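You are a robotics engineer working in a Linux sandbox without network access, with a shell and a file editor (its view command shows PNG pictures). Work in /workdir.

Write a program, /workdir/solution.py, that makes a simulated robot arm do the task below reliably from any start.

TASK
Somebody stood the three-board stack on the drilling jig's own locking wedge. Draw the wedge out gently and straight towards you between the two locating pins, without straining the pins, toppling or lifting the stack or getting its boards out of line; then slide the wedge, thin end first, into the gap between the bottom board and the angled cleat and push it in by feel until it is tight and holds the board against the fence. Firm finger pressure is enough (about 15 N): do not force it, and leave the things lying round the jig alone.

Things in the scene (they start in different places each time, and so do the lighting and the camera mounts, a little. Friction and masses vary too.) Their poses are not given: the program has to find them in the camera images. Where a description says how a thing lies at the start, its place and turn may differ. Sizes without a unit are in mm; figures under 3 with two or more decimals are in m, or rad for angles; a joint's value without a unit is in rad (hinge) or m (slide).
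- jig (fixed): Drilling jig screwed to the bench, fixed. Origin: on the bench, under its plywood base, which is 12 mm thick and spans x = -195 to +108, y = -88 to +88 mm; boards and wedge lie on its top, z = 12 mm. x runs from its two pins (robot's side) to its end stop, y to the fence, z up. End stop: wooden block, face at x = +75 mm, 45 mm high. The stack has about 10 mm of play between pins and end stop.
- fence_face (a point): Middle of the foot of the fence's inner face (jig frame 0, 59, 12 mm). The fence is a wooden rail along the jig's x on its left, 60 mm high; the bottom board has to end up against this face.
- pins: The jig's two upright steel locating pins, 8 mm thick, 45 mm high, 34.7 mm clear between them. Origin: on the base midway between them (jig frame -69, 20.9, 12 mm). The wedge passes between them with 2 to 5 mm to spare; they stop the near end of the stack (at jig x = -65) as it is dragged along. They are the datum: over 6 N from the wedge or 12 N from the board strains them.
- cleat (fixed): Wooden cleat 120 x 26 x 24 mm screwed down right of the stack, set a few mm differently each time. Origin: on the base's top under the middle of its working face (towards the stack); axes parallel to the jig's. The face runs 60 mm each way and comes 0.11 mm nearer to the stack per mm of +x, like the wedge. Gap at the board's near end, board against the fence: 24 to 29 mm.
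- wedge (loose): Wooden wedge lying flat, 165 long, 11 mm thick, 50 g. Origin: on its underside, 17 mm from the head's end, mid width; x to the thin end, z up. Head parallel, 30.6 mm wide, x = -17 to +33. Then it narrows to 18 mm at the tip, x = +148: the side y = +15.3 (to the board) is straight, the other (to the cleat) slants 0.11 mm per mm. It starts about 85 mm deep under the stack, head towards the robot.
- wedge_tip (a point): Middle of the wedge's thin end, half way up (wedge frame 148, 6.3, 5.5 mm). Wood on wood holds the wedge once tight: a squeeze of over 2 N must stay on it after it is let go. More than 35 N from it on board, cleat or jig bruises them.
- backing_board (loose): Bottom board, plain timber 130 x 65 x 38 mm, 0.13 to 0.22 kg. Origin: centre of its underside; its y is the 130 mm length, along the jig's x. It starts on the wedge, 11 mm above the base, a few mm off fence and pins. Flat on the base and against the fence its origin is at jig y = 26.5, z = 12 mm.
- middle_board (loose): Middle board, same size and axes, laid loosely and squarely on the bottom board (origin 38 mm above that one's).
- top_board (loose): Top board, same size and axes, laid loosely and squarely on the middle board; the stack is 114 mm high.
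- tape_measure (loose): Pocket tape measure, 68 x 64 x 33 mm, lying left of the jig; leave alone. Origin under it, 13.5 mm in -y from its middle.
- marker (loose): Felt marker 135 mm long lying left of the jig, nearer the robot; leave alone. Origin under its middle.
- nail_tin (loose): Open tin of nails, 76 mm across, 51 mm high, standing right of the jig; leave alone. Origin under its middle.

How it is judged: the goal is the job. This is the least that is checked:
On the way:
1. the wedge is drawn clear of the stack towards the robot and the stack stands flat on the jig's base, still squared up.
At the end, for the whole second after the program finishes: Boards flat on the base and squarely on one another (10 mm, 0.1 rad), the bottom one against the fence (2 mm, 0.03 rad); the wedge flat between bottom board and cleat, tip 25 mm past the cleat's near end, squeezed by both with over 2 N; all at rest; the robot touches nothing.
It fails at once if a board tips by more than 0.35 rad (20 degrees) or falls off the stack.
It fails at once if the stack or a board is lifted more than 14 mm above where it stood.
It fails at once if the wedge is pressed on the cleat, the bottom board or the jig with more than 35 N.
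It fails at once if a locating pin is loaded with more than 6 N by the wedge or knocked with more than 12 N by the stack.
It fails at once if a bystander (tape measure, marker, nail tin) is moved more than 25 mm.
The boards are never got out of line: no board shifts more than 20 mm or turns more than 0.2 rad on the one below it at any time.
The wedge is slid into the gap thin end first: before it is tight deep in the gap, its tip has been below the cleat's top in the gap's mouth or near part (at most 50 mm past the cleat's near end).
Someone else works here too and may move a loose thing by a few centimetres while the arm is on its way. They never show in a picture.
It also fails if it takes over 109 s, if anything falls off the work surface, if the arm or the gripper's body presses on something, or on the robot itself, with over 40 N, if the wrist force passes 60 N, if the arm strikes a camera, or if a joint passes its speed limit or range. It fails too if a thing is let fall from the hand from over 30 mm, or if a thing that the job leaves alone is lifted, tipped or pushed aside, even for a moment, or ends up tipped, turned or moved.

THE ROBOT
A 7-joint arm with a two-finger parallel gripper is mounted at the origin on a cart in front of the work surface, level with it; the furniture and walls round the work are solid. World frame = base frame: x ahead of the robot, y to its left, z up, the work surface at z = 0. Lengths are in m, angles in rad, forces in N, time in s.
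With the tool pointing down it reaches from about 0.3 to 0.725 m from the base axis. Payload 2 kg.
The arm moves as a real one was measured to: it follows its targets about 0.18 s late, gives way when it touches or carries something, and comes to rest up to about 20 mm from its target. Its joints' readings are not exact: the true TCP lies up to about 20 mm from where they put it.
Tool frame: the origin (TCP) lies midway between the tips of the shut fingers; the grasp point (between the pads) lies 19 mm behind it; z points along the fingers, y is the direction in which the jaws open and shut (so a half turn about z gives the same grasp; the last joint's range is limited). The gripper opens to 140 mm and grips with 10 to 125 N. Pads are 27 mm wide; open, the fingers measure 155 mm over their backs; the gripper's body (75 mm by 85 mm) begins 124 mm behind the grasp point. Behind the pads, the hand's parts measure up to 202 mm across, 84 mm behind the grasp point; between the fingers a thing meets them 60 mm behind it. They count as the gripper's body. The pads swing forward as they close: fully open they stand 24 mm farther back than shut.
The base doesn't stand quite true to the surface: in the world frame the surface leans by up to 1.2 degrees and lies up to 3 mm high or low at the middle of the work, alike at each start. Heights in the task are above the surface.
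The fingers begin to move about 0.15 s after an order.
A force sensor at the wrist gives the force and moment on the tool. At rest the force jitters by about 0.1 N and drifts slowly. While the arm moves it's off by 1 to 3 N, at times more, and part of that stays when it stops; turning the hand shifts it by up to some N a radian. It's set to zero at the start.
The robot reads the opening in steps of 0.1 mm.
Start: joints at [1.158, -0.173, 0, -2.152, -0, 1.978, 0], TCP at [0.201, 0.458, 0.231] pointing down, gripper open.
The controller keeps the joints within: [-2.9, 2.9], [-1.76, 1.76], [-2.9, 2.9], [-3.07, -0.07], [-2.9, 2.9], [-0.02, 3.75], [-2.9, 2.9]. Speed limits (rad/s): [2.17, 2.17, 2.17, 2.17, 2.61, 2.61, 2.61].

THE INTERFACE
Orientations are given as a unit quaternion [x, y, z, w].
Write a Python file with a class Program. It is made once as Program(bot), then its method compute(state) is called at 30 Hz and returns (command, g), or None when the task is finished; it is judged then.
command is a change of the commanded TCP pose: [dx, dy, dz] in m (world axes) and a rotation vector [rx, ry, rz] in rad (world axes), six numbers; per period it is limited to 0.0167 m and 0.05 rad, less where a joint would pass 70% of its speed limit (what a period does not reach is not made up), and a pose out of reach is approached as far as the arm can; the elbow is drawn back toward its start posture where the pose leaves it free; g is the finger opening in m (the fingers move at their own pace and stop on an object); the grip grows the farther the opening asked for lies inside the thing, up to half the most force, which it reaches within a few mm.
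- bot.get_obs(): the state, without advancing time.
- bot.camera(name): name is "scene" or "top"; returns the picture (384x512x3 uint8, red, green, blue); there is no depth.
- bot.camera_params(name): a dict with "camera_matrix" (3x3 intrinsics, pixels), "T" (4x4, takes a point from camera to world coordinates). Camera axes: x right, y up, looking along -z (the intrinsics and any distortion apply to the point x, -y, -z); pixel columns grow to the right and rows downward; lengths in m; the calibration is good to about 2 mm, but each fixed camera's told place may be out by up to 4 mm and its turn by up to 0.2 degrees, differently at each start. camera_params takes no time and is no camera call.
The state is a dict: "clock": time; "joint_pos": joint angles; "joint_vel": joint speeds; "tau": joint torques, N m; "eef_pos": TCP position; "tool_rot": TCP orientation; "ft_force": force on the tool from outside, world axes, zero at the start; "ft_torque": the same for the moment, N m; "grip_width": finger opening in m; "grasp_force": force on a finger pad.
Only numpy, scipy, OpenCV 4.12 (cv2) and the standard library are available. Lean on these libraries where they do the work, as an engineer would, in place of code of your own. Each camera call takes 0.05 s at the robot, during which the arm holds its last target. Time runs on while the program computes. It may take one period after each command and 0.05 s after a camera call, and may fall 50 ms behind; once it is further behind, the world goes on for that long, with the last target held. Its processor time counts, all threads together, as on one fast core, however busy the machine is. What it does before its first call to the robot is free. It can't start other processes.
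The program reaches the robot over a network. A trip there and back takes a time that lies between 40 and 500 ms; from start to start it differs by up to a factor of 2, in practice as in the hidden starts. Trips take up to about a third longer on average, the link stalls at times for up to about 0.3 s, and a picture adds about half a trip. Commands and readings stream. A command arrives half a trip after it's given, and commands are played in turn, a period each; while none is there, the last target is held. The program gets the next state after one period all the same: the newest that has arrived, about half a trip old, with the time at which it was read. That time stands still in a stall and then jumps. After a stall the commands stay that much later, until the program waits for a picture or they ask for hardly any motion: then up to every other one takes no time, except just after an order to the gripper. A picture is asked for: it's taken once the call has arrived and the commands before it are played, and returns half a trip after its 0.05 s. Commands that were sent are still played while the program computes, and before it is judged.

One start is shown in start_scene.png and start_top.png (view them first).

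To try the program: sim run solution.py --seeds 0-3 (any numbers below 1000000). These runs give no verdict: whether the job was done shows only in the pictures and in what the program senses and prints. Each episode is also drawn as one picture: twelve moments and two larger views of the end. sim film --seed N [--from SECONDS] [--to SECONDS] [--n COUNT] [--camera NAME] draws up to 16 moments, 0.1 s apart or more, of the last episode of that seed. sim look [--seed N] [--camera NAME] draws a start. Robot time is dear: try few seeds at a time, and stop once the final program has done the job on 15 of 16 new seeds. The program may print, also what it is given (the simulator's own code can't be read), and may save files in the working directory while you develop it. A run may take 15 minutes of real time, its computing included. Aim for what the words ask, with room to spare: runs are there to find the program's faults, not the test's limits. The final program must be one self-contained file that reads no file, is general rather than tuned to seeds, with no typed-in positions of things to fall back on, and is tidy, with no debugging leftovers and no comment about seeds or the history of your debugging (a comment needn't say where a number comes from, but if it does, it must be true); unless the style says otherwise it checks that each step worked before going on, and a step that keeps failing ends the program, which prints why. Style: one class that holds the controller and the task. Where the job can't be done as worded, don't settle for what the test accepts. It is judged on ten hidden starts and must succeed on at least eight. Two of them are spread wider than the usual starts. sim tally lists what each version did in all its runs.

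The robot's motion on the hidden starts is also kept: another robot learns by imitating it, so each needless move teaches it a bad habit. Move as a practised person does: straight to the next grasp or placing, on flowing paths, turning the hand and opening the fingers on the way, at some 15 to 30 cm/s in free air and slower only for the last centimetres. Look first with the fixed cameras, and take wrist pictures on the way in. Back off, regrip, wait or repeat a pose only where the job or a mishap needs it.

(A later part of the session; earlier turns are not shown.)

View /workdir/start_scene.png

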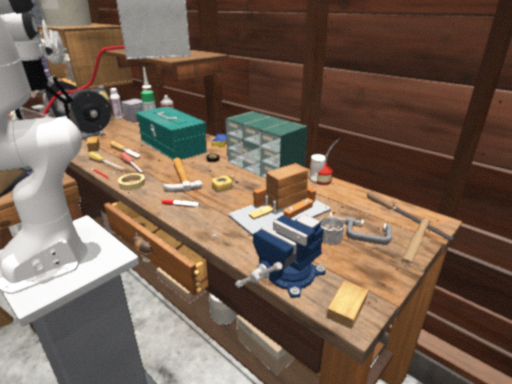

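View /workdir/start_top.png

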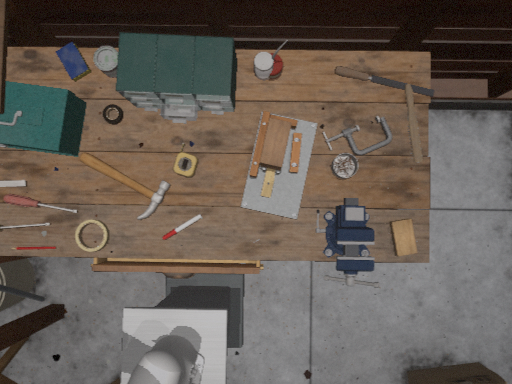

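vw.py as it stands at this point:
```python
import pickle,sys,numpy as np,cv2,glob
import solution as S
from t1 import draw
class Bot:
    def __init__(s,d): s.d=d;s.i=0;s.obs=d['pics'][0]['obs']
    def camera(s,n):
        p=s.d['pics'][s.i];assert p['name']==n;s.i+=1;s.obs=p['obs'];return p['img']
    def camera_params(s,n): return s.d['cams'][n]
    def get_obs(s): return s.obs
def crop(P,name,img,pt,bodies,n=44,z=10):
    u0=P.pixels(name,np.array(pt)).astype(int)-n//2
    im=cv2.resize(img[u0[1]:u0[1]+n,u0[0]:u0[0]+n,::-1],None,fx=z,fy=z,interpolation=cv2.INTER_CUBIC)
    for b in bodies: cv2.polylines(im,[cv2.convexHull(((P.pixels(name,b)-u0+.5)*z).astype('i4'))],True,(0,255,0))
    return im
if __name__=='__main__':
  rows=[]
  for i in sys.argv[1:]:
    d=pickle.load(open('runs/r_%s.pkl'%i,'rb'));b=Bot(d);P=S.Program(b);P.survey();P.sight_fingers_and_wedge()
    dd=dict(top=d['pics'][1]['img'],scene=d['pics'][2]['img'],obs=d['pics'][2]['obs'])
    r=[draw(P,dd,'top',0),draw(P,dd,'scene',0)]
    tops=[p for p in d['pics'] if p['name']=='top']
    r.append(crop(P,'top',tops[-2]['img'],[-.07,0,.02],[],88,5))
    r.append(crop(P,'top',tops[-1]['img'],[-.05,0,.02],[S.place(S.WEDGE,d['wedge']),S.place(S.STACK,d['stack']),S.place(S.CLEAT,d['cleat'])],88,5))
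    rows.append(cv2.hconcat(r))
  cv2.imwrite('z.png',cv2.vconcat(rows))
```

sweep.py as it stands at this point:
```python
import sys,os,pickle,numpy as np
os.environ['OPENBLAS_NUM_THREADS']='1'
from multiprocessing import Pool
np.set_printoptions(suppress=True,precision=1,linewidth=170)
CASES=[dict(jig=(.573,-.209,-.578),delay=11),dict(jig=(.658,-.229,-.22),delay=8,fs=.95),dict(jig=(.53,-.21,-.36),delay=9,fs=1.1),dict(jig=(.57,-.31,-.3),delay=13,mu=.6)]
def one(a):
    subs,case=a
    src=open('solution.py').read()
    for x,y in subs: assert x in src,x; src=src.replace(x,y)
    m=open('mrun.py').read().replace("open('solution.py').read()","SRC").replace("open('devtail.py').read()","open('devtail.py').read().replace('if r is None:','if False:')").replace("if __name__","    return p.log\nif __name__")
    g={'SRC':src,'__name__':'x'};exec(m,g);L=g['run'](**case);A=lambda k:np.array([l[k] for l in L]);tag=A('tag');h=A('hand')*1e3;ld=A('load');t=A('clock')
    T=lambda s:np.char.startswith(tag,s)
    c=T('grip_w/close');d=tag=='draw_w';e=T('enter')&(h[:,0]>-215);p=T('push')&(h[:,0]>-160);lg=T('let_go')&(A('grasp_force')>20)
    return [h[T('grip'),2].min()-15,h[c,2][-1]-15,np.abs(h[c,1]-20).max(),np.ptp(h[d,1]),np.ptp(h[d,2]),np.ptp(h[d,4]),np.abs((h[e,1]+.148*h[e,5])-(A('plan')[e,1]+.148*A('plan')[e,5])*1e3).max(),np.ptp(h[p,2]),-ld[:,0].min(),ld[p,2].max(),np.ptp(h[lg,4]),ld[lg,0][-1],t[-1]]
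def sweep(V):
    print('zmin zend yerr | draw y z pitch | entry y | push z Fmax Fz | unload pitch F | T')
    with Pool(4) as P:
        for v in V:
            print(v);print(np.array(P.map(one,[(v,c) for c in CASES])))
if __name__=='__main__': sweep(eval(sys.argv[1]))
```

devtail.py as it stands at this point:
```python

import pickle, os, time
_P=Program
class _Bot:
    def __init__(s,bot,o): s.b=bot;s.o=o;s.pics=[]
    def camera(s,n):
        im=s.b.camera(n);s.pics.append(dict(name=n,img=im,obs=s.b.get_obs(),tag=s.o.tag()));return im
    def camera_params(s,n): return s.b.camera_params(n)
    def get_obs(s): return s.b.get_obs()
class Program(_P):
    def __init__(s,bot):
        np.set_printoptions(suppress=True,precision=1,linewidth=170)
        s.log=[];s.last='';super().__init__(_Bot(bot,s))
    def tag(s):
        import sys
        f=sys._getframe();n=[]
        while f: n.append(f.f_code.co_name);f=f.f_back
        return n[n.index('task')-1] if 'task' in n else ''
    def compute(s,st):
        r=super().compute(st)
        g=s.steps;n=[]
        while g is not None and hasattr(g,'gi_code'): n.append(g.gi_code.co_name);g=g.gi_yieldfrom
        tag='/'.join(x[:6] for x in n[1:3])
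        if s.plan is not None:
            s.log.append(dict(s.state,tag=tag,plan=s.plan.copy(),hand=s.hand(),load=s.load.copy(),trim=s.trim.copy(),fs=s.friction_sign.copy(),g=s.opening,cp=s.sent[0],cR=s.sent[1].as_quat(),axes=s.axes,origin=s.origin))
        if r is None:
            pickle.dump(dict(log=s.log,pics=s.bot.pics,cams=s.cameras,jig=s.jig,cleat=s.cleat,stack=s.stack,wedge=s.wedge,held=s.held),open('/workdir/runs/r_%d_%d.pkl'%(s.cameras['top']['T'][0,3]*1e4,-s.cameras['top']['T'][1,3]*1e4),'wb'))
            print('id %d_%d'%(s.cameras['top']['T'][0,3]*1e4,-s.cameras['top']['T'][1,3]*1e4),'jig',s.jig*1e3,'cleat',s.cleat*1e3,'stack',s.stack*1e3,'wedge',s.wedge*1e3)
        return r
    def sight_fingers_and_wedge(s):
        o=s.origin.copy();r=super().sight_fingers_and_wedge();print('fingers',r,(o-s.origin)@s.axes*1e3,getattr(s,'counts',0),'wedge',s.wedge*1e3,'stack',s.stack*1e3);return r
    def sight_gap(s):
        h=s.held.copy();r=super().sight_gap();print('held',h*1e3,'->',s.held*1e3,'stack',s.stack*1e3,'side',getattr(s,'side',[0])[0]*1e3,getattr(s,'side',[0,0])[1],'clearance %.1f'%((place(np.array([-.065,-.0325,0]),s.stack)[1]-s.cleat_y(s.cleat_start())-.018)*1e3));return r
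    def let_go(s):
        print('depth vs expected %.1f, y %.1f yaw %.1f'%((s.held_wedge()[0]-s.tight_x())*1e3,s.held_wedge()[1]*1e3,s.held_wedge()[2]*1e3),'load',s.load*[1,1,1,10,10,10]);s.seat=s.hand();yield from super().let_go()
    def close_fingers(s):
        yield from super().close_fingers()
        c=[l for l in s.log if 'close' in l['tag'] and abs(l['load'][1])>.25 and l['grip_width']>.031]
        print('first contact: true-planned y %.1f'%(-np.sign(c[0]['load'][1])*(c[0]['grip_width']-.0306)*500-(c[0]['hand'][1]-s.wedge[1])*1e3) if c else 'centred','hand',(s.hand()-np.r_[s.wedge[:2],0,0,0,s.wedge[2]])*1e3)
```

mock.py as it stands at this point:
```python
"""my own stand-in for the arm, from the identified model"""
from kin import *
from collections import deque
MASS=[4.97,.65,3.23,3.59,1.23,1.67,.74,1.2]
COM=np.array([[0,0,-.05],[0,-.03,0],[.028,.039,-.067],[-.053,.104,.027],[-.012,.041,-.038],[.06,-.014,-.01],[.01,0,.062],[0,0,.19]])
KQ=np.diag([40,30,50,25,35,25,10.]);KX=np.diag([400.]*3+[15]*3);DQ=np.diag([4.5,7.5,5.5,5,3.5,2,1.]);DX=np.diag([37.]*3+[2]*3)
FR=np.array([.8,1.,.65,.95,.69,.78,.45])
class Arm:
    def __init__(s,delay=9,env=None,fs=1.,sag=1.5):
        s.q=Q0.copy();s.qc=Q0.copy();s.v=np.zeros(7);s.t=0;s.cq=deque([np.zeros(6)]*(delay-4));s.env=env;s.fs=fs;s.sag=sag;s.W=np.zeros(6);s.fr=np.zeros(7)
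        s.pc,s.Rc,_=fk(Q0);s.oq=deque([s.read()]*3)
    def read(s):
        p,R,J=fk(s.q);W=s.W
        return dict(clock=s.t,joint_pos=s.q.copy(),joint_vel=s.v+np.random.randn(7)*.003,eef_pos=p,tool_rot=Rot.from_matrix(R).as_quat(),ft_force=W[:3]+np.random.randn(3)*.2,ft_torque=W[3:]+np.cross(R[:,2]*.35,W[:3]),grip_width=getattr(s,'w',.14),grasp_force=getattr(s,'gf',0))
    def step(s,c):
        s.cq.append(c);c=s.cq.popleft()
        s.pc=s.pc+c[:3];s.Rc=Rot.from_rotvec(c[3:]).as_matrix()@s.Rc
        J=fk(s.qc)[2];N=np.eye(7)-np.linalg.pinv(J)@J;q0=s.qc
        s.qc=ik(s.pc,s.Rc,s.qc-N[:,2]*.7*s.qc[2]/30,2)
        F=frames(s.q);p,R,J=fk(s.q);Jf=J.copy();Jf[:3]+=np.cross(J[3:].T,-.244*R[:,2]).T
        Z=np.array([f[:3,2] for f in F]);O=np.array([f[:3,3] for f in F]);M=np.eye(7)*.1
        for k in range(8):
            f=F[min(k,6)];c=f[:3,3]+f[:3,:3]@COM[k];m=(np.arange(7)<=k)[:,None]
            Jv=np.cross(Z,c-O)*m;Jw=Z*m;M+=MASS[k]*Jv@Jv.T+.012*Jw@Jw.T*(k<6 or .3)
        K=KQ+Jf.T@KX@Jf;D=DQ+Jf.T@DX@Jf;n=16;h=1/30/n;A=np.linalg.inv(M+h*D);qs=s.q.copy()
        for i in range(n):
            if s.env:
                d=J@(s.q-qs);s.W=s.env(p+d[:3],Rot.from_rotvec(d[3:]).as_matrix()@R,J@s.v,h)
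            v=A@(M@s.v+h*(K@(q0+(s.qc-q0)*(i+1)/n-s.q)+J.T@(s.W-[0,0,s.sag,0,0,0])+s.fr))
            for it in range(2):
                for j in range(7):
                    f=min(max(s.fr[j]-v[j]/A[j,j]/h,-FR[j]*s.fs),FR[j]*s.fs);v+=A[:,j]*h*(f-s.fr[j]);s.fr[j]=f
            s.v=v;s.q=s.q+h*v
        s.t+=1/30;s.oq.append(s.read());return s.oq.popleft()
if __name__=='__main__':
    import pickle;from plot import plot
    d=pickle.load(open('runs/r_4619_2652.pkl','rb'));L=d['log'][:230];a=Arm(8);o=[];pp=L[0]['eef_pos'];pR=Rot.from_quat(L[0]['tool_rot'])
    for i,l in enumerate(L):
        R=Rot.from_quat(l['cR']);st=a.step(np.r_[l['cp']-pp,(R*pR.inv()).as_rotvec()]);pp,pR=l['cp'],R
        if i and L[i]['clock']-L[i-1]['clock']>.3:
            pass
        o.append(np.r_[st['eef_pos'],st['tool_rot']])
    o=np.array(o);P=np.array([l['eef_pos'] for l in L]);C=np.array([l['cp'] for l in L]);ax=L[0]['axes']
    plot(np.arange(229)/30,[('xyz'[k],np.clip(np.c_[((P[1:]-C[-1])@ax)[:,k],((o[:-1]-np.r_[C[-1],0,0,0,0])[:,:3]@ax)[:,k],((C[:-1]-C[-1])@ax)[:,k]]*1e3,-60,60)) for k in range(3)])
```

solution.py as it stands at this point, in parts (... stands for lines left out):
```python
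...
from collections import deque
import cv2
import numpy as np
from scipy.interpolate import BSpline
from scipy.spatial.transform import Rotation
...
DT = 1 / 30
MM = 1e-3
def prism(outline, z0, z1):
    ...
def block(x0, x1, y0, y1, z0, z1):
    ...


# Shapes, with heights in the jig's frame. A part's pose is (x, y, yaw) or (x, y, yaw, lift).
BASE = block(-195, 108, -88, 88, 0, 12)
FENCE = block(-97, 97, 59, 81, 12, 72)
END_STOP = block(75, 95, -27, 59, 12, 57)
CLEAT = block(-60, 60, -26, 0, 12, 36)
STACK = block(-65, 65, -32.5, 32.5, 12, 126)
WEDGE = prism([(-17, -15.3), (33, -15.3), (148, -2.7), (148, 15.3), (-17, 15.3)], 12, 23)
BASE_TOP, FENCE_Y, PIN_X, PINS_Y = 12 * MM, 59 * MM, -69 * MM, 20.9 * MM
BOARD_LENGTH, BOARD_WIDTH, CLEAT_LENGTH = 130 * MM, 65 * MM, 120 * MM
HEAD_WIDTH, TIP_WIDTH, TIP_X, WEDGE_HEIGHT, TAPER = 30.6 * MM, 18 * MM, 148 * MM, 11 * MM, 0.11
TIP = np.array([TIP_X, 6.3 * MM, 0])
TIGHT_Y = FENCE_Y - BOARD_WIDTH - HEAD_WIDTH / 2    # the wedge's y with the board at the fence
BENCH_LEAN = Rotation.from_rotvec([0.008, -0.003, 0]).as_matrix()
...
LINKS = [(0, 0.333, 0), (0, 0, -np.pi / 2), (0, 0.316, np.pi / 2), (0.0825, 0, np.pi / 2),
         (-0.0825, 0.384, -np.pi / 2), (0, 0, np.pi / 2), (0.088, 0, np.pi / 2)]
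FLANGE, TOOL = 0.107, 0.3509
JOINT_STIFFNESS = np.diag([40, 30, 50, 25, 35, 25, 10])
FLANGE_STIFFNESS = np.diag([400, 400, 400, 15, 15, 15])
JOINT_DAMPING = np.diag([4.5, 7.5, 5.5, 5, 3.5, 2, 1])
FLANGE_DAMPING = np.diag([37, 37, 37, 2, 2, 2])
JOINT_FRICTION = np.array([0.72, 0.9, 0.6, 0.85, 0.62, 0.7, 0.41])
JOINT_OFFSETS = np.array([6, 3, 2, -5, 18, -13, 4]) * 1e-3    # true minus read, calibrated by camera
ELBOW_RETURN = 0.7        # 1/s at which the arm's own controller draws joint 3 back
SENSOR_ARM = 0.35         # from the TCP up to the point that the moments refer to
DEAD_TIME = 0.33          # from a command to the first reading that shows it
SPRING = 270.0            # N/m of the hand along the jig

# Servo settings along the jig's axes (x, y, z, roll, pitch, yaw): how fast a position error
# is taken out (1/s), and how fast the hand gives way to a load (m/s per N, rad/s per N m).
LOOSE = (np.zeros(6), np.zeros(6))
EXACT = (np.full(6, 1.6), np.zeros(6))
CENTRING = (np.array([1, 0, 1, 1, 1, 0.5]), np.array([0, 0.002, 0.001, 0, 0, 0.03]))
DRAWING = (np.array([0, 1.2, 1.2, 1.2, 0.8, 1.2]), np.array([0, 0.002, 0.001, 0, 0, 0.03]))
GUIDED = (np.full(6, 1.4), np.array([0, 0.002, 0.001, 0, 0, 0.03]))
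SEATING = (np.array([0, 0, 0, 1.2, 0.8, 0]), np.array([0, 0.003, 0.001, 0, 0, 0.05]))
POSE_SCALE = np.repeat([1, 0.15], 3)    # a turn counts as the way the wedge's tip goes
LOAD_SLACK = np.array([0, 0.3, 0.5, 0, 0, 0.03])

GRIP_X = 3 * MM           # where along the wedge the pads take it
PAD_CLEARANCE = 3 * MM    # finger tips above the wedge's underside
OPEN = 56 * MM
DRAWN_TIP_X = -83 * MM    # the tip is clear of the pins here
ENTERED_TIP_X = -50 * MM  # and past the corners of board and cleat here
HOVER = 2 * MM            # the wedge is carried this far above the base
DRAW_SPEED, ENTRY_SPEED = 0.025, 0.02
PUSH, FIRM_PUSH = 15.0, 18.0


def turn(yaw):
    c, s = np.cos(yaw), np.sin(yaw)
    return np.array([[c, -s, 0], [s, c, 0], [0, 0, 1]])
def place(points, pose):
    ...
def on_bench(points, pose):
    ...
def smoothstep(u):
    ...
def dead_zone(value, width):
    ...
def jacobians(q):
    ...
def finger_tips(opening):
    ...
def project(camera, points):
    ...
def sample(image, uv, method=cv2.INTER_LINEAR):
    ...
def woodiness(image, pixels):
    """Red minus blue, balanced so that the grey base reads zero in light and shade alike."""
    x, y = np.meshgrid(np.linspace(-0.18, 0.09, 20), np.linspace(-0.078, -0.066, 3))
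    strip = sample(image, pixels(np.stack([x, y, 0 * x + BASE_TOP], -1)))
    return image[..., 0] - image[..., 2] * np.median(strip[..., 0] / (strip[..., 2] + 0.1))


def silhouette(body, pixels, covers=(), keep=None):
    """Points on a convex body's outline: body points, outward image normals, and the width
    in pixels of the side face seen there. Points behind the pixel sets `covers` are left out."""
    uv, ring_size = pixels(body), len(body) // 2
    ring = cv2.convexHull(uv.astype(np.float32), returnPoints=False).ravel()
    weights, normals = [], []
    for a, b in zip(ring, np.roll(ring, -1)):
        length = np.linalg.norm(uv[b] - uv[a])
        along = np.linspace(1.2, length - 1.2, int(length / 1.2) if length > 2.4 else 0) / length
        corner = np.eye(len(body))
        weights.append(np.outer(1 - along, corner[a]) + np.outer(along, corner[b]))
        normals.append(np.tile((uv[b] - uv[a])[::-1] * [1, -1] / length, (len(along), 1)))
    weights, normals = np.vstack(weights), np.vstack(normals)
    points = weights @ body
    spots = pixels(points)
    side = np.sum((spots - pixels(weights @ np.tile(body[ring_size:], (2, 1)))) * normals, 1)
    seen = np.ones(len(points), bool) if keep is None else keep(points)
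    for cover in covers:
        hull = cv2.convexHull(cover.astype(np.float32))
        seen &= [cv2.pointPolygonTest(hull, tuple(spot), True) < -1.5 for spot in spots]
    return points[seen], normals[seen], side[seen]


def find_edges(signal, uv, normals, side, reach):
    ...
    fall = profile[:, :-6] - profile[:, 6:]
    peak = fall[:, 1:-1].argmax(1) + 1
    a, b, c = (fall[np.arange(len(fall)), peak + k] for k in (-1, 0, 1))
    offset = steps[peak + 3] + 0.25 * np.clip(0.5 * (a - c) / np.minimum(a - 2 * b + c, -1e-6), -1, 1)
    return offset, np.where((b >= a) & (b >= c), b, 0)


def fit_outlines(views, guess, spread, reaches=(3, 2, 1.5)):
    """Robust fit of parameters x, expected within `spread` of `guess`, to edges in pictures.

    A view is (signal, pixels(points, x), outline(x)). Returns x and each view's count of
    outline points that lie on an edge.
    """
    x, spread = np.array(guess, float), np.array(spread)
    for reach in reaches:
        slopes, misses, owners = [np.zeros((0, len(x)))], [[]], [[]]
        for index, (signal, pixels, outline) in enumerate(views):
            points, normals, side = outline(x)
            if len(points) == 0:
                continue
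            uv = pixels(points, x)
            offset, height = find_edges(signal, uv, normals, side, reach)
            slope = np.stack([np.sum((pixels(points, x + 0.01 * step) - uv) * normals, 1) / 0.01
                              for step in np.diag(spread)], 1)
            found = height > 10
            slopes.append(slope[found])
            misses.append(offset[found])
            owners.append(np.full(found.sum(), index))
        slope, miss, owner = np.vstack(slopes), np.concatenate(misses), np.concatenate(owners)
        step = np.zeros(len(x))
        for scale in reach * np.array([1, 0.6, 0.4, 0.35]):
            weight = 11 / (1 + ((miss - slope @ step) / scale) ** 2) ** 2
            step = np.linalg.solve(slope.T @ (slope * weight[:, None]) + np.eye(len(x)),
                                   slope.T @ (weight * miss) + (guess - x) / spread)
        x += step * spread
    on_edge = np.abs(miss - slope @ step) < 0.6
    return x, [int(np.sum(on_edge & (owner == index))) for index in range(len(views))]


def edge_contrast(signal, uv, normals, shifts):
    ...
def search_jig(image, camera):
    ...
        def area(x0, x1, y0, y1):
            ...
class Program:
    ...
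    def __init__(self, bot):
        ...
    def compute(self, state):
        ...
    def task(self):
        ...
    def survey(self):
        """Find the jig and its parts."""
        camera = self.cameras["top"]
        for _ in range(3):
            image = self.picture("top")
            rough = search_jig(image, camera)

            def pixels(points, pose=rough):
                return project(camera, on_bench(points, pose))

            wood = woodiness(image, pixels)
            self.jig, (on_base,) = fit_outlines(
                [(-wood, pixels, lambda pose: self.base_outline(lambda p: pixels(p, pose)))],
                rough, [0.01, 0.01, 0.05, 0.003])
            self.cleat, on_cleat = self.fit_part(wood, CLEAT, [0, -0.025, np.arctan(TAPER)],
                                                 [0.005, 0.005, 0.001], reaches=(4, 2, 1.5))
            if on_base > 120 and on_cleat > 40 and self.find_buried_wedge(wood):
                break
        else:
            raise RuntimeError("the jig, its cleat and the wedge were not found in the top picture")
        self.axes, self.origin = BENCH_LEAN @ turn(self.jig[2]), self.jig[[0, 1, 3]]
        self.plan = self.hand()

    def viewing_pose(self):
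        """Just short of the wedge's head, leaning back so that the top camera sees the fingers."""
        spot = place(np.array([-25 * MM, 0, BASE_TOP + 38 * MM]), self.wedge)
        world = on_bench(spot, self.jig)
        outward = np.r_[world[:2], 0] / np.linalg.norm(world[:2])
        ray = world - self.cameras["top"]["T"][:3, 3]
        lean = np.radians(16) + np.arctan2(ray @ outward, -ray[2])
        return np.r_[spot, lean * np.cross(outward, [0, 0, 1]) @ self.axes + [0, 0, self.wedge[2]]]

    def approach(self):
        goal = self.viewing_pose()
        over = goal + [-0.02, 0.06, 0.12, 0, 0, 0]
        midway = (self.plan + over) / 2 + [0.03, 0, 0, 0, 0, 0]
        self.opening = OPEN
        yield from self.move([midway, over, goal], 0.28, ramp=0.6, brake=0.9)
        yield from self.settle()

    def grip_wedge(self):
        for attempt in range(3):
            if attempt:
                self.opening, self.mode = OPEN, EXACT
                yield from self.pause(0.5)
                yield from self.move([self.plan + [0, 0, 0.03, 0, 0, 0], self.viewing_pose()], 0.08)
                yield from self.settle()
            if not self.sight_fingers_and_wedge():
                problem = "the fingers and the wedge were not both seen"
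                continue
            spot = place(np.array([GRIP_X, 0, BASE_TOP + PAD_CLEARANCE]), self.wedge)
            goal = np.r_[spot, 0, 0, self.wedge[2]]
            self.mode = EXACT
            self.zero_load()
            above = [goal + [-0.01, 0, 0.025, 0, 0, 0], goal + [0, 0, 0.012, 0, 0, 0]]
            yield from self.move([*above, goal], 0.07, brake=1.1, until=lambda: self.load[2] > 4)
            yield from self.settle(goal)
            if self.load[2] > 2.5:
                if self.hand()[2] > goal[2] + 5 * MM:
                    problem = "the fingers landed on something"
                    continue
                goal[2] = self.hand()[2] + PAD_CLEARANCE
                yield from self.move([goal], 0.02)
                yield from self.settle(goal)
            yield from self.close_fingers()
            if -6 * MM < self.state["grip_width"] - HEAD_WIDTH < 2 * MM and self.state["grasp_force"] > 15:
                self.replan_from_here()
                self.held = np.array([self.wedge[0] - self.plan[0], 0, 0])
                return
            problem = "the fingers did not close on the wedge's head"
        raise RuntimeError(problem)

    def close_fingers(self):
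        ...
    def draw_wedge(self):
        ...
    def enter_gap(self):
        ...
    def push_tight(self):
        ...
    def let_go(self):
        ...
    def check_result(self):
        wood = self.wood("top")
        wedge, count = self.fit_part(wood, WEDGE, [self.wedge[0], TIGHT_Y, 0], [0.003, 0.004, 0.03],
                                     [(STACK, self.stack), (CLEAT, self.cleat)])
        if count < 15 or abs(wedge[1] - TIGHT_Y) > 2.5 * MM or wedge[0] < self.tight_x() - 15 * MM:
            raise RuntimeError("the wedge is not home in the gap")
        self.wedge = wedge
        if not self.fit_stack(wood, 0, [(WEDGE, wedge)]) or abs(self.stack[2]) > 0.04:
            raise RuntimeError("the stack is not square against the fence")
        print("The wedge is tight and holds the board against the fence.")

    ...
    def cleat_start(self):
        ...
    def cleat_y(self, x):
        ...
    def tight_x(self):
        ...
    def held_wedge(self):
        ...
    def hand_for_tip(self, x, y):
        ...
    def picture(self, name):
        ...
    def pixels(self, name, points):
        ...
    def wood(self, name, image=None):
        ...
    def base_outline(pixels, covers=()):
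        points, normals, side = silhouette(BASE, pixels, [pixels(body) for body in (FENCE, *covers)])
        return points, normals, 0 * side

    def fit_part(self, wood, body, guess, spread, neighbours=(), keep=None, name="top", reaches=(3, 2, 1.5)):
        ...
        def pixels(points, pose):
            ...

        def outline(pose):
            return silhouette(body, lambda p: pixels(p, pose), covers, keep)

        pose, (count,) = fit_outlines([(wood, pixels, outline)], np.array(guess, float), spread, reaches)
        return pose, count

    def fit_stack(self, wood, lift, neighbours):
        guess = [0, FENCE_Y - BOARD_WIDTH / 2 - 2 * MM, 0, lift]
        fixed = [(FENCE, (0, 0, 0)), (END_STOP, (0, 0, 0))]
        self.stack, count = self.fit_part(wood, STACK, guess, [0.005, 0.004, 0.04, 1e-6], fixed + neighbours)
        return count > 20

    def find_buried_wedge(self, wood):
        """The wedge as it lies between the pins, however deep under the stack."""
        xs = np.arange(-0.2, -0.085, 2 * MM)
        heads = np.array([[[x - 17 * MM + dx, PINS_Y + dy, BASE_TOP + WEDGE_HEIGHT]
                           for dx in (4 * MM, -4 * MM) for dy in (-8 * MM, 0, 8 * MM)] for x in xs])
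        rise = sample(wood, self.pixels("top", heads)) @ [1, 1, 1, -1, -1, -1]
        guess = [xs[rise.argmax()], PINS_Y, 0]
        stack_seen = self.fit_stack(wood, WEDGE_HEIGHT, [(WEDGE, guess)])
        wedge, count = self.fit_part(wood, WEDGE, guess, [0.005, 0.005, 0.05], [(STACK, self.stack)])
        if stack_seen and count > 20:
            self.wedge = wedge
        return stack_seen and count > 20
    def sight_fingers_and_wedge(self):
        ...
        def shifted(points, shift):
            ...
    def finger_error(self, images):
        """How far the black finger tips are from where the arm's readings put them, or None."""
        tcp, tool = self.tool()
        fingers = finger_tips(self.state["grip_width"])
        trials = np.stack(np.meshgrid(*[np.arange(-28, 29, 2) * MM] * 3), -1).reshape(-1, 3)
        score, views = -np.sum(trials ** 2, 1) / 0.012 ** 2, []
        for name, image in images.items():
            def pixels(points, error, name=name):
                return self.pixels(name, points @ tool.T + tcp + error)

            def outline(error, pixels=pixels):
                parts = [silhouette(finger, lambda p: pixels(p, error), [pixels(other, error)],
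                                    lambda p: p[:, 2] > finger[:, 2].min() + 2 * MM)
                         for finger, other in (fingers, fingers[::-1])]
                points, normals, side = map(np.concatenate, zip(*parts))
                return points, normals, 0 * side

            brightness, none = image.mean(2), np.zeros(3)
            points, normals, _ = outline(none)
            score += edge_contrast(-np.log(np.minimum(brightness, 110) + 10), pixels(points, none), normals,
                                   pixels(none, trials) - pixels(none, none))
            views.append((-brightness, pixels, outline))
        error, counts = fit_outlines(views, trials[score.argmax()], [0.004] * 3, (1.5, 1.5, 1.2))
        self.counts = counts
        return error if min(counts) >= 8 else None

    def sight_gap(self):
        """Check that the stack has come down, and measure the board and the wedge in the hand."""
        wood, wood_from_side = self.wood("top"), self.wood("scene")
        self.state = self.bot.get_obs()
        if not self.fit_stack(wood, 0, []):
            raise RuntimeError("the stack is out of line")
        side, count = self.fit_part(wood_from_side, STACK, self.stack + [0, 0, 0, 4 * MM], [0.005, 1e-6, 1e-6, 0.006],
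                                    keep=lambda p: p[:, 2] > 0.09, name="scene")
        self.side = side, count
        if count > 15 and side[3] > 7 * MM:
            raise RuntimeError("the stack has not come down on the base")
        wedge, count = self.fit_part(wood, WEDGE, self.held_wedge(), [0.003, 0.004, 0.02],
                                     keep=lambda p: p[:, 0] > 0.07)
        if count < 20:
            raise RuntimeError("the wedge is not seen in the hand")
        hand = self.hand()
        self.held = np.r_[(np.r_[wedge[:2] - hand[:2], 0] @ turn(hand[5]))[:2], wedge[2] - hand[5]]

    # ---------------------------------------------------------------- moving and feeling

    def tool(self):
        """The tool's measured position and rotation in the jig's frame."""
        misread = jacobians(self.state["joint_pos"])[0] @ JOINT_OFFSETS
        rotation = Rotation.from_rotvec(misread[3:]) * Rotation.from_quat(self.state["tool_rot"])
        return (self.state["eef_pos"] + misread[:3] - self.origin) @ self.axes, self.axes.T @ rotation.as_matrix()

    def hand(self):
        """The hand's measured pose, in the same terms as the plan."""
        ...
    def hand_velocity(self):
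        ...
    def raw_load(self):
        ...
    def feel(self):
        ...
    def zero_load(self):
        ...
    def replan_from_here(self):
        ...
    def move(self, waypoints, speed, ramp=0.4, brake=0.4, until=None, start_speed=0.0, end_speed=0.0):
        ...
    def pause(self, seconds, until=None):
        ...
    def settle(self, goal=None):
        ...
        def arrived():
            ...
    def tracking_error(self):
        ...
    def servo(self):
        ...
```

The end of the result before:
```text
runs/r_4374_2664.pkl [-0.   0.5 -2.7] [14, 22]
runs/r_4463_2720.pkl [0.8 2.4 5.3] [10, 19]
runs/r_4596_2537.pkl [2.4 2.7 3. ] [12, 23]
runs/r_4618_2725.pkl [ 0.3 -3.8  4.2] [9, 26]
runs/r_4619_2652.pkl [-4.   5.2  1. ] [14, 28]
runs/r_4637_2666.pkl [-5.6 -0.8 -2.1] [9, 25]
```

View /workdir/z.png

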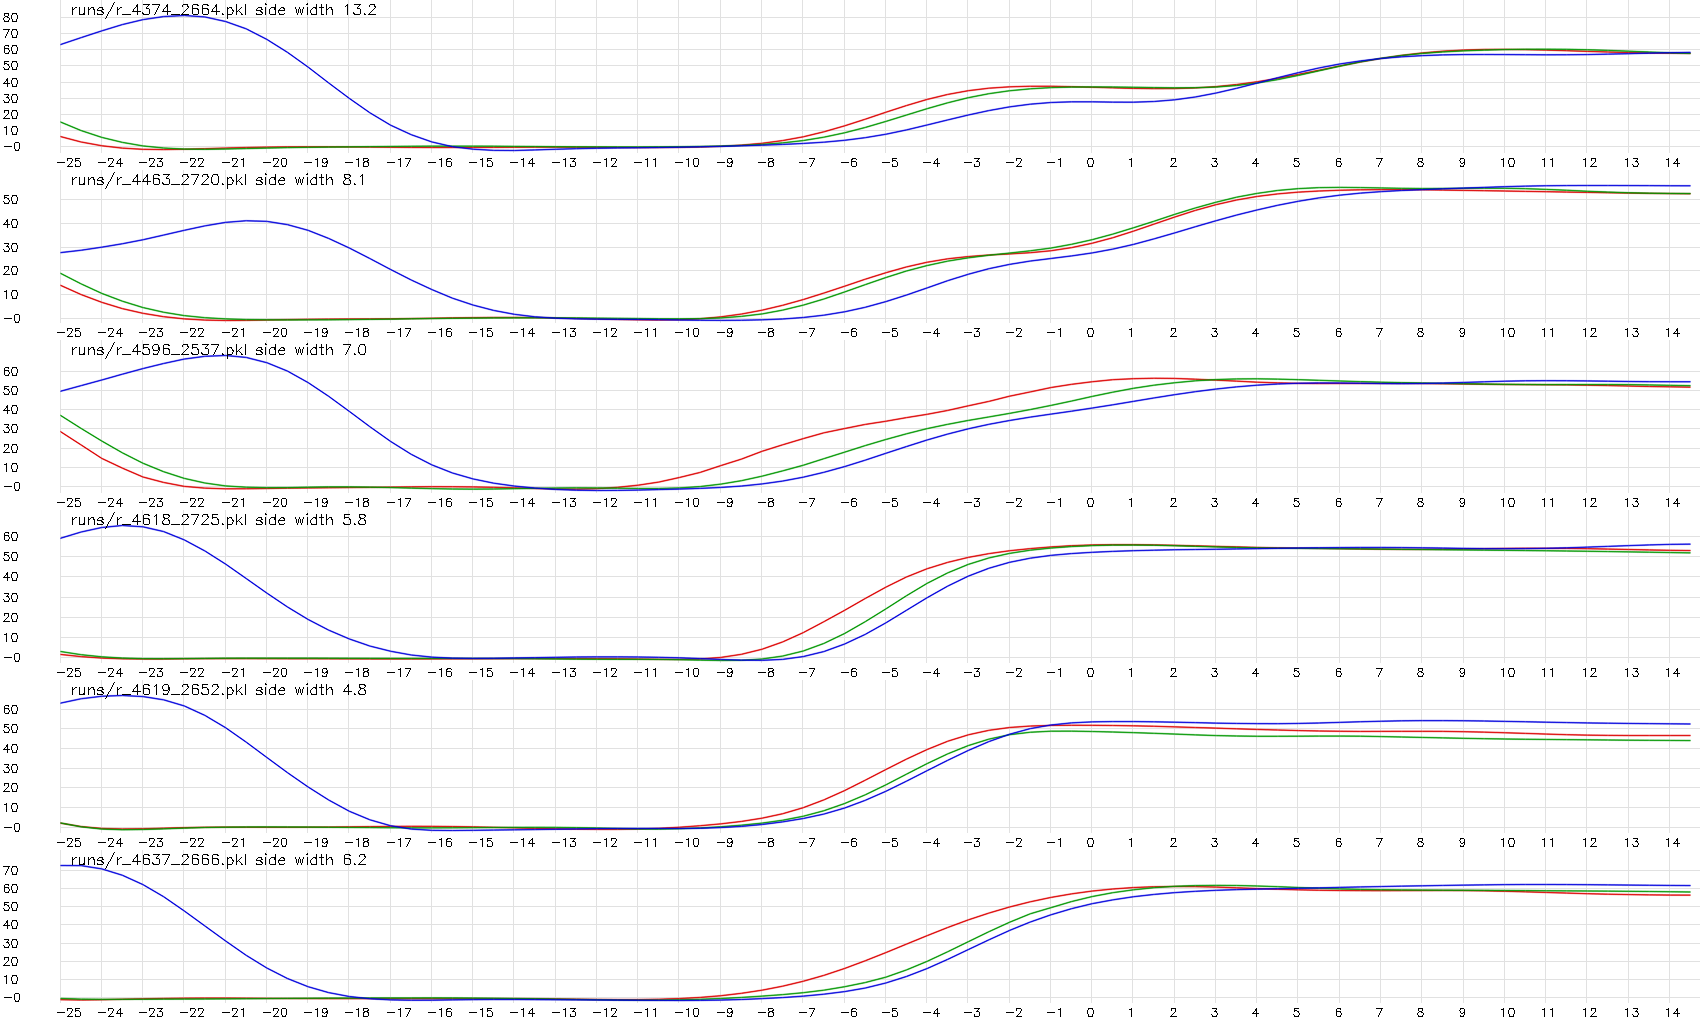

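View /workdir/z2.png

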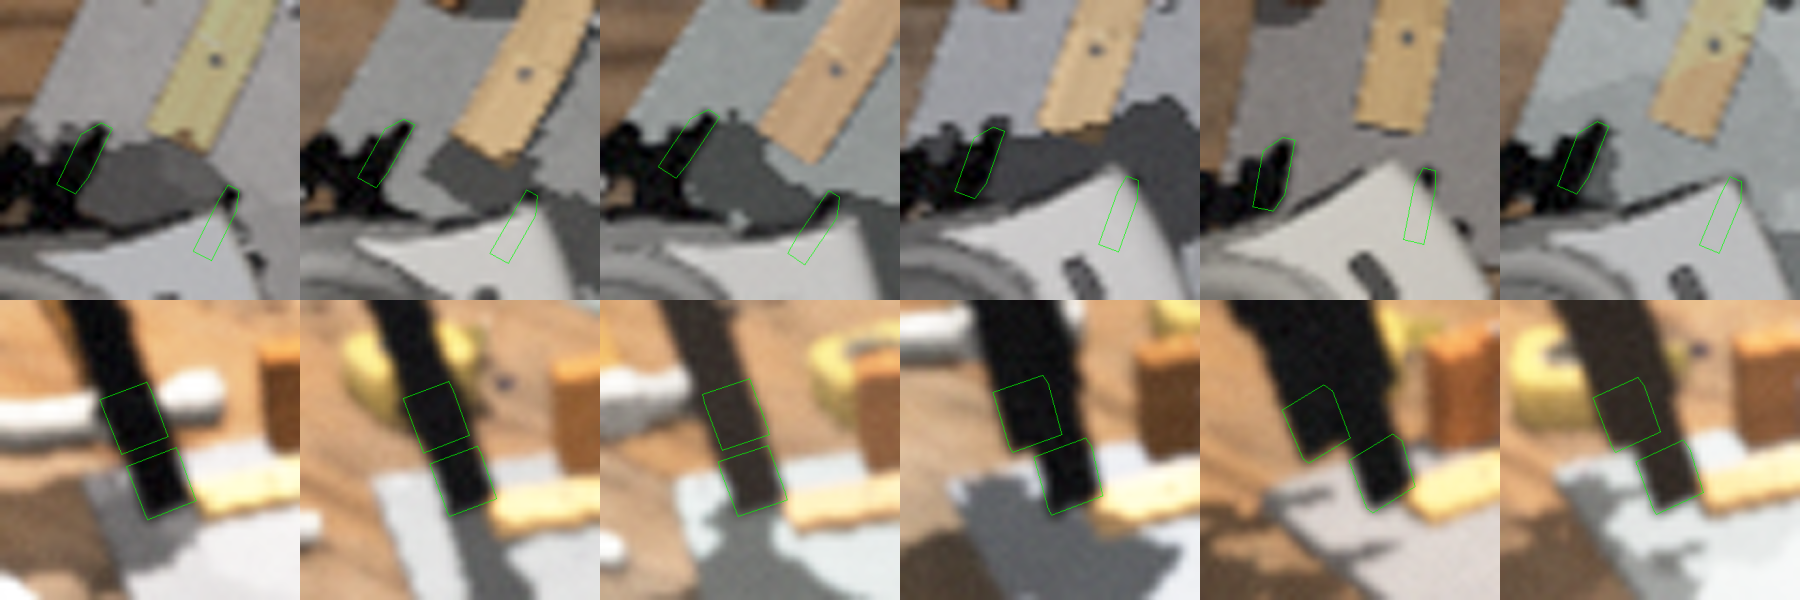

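```bash
cd /workdir; cat > ed5.py <<'E'
exec(open('edlib.py').read())
rep("STACK = block(-65, 65, -32.5, 32.5, 12, 126)","STACK = block(-64, 64, -31.5, 31.5, 12, 126)    # as it shows: 1 mm inside the boards' faces")
method('fit_stack','''
    def fit_stack(self, wood, lift, neighbours):
        """The stack's pose from above. Its top is dimmed to match its sides, so that only the
        edge against the base is left."""
        guess = [0, FENCE_Y - BOARD_WIDTH / 2 - 2 * MM, 0, lift]
        top = self.pixels("top", place(block(-30, 30, -12, 12, 126, 126), guess))
        level = max(np.median(sample(wood, top[None])), 15)
        fixed = [(FENCE, (0, 0, 0)), (END_STOP, (0, 0, 0))]
        self.stack, count = self.fit_part(120 * np.minimum(wood / level, 0.45), STACK, guess,
                                          [0.005, 0.004, 0.03, 1e-6], fixed + neighbours, dim_sides=False)
        self.nstack = count
        return count > 15
''')
method('fit_part','''
    def fit_part(self, wood, body, guess, spread, neighbours=(), keep=None, name="top", dim_sides=True):
        """A wooden part's pose, from the stretches of its outline that do not border on `neighbours`."""
        covers = [self.pixels(name, place(*neighbour)) for neighbour in neighbours]

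        def pixels(points, pose):
            return self.pixels(name, place(points, pose))

        def outline(pose):
            return silhouette(body, lambda p: pixels(p, pose), covers, keep, dim_sides)

        pose, (count,) = fit_outlines([(wood, pixels, outline)], np.array(guess, float), spread)
        return pose, count
''')
rep(""",
                                                 [0.005, 0.005, 0.001], reaches=(4, 2, 1.5))""",""",
                                                 [0.005, 0.005, 0.001])""")
rep("spread, reaches=(3, 2, 1.5)):\n    \"\"\"Robust","spread, reaches=(4, 2, 1.5)):\n    \"\"\"Robust")
rep("""covers=(), keep=None):
    \"\"\"Points on a convex body's outline: body points, outward image normals, and the width
    in pixels of the side face seen there. Points behind the pixel sets `covers` are left out.\"\"\"""","""covers=(), keep=None, dim_sides=False):
    \"\"\"Points on a convex body's outline: body points, outward image normals, and the width in
    pixels of the dim side face seen there. Points behind the pixel sets `covers` are left out.\"\"\"""")
rep("normals[seen], side[seen]","normals[seen], side[seen] * dim_sides")
rep("""        points, normals, side = silhouette(BASE, pixels, [pixels(body) for body in (FENCE, *covers)])
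        return points, normals, 0 * side
""","""        return silhouette(BASE, pixels, [pixels(body) for body in (FENCE, *covers)])
""")
rep("""                points, normals, side = map(np.concatenate, zip(*parts))
                return points, normals, 0 * side
""","""                return [np.concatenate(column) for column in zip(*parts)]
""")
rep("min(counts) >= 8","min(counts) >= 5")
rep("OPEN = 56 * MM","OPEN = 50 * MM")
rep("maxlen=20","maxlen=26")
rep("DRAW_SPEED, ENTRY_SPEED = 0.025, 0.02","DRAW_SPEED, ENTRY_SPEED = 0.025, 0.024")
rep("def viewing_pose(self):","def viewing_pose(self, attempt=0):")
rep("np.radians(16) +","np.radians(16 + 2 * attempt) +")
rep("""                yield from self.move([self.plan + [0, 0, 0.03, 0, 0, 0], self.viewing_pose()], 0.08)
""","""                view = self.viewing_pose(attempt)
                yield from self.move([np.r_[self.plan[:2], view[2], self.plan[3:]], view], 0.08)
""")
rep("""            spot = place(np.array([GRIP_X, 0, BASE_TOP + PAD_CLEARANCE]), self.wedge)
            goal = np.r_[spot, 0, 0, self.wedge[2]]
""","""            goal = self.gripping_pose()
""")
rep("    def approach(self):",'''    def gripping_pose(self):
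        """Upright on the wedge's head, short of the fence. Where the draw ends close to the
        robot, the hand leans away from it to keep the elbow off its stop."""
        along = np.clip(FENCE[0, 0] - 20 * MM - self.wedge[0], -10 * MM, GRIP_X)
        spot = place(np.array([along, 0, BASE_TOP + PAD_CLEARANCE]), self.wedge)
        drawn = on_bench(np.array([DRAWN_TIP_X - TIP_X, TIGHT_Y, 0]), self.jig)
        lean = max(0, NEAREST_REACH - np.linalg.norm(drawn[:2])) / TOOL
        return np.r_[spot, 0, lean, self.wedge[2]]

    def approach(self):''')
rep("ELBOW_RETURN =","NEAREST_REACH = 0.31      # of the upright hand, with some room left in the elbow\nELBOW_RETURN =")
method('sight_gap','''
    def sight_gap(self):
        """Check that the stack has come down, and measure the board and the wedge in the hand."""
        for _ in range(3):
            wood, wood_from_side = self.wood("top"), self.wood("scene")
            self.state = self.bot.get_obs()
            square = self.fit_stack(wood, 0, []) and abs(self.stack[2]) < 0.1
            top, on_top = self.fit_part(wood_from_side, STACK, self.stack + [0, 0, 0, WEDGE_HEIGHT / 2],
                                        [0.005, 1e-6, 1e-6, 0.006], keep=lambda p: p[:, 2] > 0.09, name="scene")
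            self.side = top, on_top
            wedge, on_wedge = self.fit_part(wood, WEDGE, self.held_wedge(), [0.006, 0.004, 0.008],
                                            keep=lambda p: p[:, 0] > 0.06)
            self.nw = on_wedge
            if not square or (on_top > 15 and top[3] > 7 * MM):
                problem = "the stack does not stand flat and square on the base"
            elif on_wedge < 15:
                problem = "the wedge is not seen in the hand"
            else:
                hand = self.hand()
                self.held = np.r_[(np.r_[wedge[:2] - hand[:2], 0] @ turn(hand[5]))[:2], wedge[2] - hand[5]]
                return
        raise RuntimeError(problem)
''')
rep("self.tight_x() - 15 * MM","self.tight_x() - 20 * MM")
open('solution.py','w').write(s)
s=open('devtail.py').read()
rep("'clearance %.1f'%","'n',getattr(s,'nstack',0),getattr(s,'nw',0),'clearance %.1f'%")
rep("    def sight_gap(s):","    def sight_gap(s):\n        if not hasattr(s,'cleat0'): s.cleat0=1")
open('devtail.py','w').write(s)
E
python ed5.py
cat > a11.py <<'E'
import pickle,glob,numpy as np,cv2
import solution as S
from vw import Bot
np.set_printoptions(suppress=True,precision=1,linewidth=220)
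for f in sorted(glob.glob('runs/r_*')):
    d=pickle.load(open(f,'rb'));b=Bot(d);P=S.Program(b);P.survey();print(f[7:16],'start',P.stack[:3]*1e3,P.nstack,end=' ');P.sight_fingers_and_wedge();tops=[p for p in d['pics'] if p['name']=='top']
    t,n=P.fit_part(P.wood('scene',d['pics'][2]['img'].astype('f4')),S.STACK,P.stack*[1,1,1,0]+[0,0,0,.0055],[.005,1e-6,1e-6,.006],keep=lambda p:p[:,2]>.09,name='scene');print('lift %.1f'%(t[3]*1e3),n,P.counts,end=' ')
    P.fit_stack(P.wood('top',tops[2]['img'].astype('f4')),0,[]);print('mouth',P.stack[:3]*1e3,P.nstack,end=' ')
    P.fit_stack(P.wood('top',tops[-1]['img'].astype('f4')),0,[(S.WEDGE,d['wedge'])]);print('end',P.stack[:3]*1e3,P.nstack,'cleat',P.cleat*1e3)
E
python a11.py
sed -i 's/    p=P(b);/    p=P(b);/; s/return dict(clock=s.t,joint_pos=s.q.copy()/return dict(clock=s.t,joint_pos=s.q.copy()/' mock.py
python - <<'E'
s=open('sweep.py').read()
s=s.replace("CASES=[","CASES=[dict(jig=(.5,-.1,-.14),delay=10),dict(jig=(.69,-.35,-.66),delay=10),dict(jig=(.69,-.1,-.66),delay=10),dict(jig=(.5,-.35,-.14),delay=10),dict(delay=20),dict(delay=6),").replace("t[-1]]","t[-1],A('joint_pos')[:,3].min()*100,A('joint_pos')[:,5].max()*100,np.abs(A('joint_vel')).max()]")
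s=s.replace("src=open('solution.py').read()","src=open('solution.py').read().replace('-13, 4]) * 1e-3','-13, 4]) * 0')")
open('sweep.py','w').write(s)
E
python sweep.py '[[]]'
```

```text
4374_2664 start [ 1.6 26.  11.4] 41 lift 10.7 34 [14, 22] mouth [-1.4 26.4  5.9] 52 end [-1.4 27.1  6.5] 28 cleat [ -1.9 -25.6 109.7]
4463_2720 start [ 2.5 25.5  7.2] 40 lift 13.3 42 [10, 19] mouth [-0.3 26.   3.2] 51 end [ 0.2 27.6 -2.3] 32 cleat [  0.5 -23.1 109.8]
4596_2537 start [ 3.8 22.3 -8.8] 41 lift 12.3 44 [12, 23] mouth [-1.4 24.7  3.3] 54 end [-1.2 25.2  6.2] 33 cleat [  1.3 -23.2 109.6]
4618_2725 start [ 0.4 24.8  6.1] 39 lift 9.9 39 [9, 25] mouth [-0.3 25.6 -2.8] 49 end [-0.2 26.1  4.4] 28 cleat [ -1.7 -25.3 109.7]
4619_2652 start [ 1.8 24.6 -3.5] 41 lift 11.0 49 [14, 28] mouth [-0.1 25.3 -0.3] 50 end [ -0.2  26.4 -19.2] 27 cleat [ -0.5 -25.2 109.6]
4637_2666 start [ 5.5 25.3  3. ] 41 lift 10.7 49 [10, 25] mouth [ 0.4 26.9  6. ] 48 end [ 0.3 26.9  7.6] 22 cleat [ -0.2 -26.5 109.6]
zmin zend yerr | draw y z pitch | entry y | push z Fmax Fz | unload pitch F | T
centred hand [ 2.4  0.7 16.4  2.2 -2.3  0.2]
depth vs expected -12.3, y -21.6 yaw 9.7 load [-17.1   0.2   2.1   0.8  58.5  -0.5]
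centred hand [ 2.6  1.  16.2  3.1 -3.2  1.6]
depth vs expected -12.4, y -21.6 yaw 8.3 load [-17.3   0.4   2.7   1.3  60.7   0.1]
centred hand [ 3.   0.7 15.9  1.8 -2.5  1.1]
depth vs expected -12.9, y -21.6 yaw 5.9 load [-17.1   0.4   2.4   1.4  58.8   0.6]
centred hand [ 2.4  1.5 14.1  3.6 -1.6  2.3]
depth vs expected -12.3, y -21.5 yaw 5.5 load [-17.1  -0.1   4.3  -0.4  59.5   1.1]
centred hand [ 4.  -0.3 14.7  0.7 -4.4  1.7]
depth vs expected -13.9, y -21.5 yaw 6.1 load [-17.1   0.1   2.7   0.2  58.1   0.9]
centred hand [ 3.3  0.9 15.8  2.1 -2.6  0.3]
depth vs expected -13.1, y -21.8 yaw 5.6 load [-17.    0.9   2.4   3.3  59.6   0.8]
centred hand [ 3.   0.4 14.   0.6 -0.6 -0.1]
depth vs expected -12.9, y -21.6 yaw 5.6 load [-17.    0.2   3.    0.8  59.8   0.8]
centred hand [ 3.  -0.1 14.  -0.9 76.6 -0.6]
depth vs expected -12.8, y -21.4 yaw 4.8 load [-17.1  -0.3   4.2  -1.1  60.6   1.3]
centred hand [ 3.6  1.5 14.4  2.9 -2.6  1.4]
depth vs expected -13.5, y -21.7 yaw 7.4 load [-17.1   0.4   2.8   1.3  58.4   0.4]
centred hand [ 3.1  0.7 15.   2.7 -3.6  1.9]
depth vs expected -12.9, y -21.9 yaw 6.5 load [-17.2   1.2   3.7   4.3  60.4   0.7]
[]
[[  -1.2   -1.     0.2    1.3    5.1   33.7    1.5    3.2   17.5    4.9    3.    -3.9   21.4 -302.9  269.7    0.8]
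 [   0.6    0.9    0.8    3.3    4.2   34.8    0.2    1.5   18.6    3.3    3.3   -3.9   23.1 -262.8  291.2    0.9]
 [   0.9    1.4    1.5    3.6    2.5   29.     1.     1.6   17.7    2.9    2.4   -3.5   22.3 -253.4  300.5    0.9]
 [  -2.5   -0.3    0.6    3.2    3.7   20.4    1.1    1.6   18.9    3.1    1.7   -3.7   21.9 -292.6  282.7    0.9]
 [  -1.7   -1.     1.5    3.4    5.5   38.5    0.7    7.1   18.8    4.6   14.1   -2.2   24.1 -281.6  286.1    0.7]
 [   0.9    1.3    1.     2.7    2.6   19.8    0.3    2.6   18.5    4.2    2.6   -3.5   21.5 -278.9  285.9    0.7]
 [  -0.6   -0.6    1.5    3.1    4.5   26.9    0.3    2.8   18.4    3.7    2.6   -4.    22.1 -279.7  286.1    0.7]
 [   0.2    0.7    0.8    0.4    4.2   30.7    0.4    1.6   17.7    3.3    2.6   -3.5   21.6 -270.3  290.3    0.8]
 [  -1.    -1.     0.6    1.     4.2   22.3    0.3    3.3   17.4    4.     2.    -4.8   22.  -290.5  277.5    0.8]
 [  -1.7   -0.     0.7    1.1    2.4   25.     0.2    2.6   18.7    4.1    2.9   -4.2   22.2 -282.2  285.5    0.7]]
```

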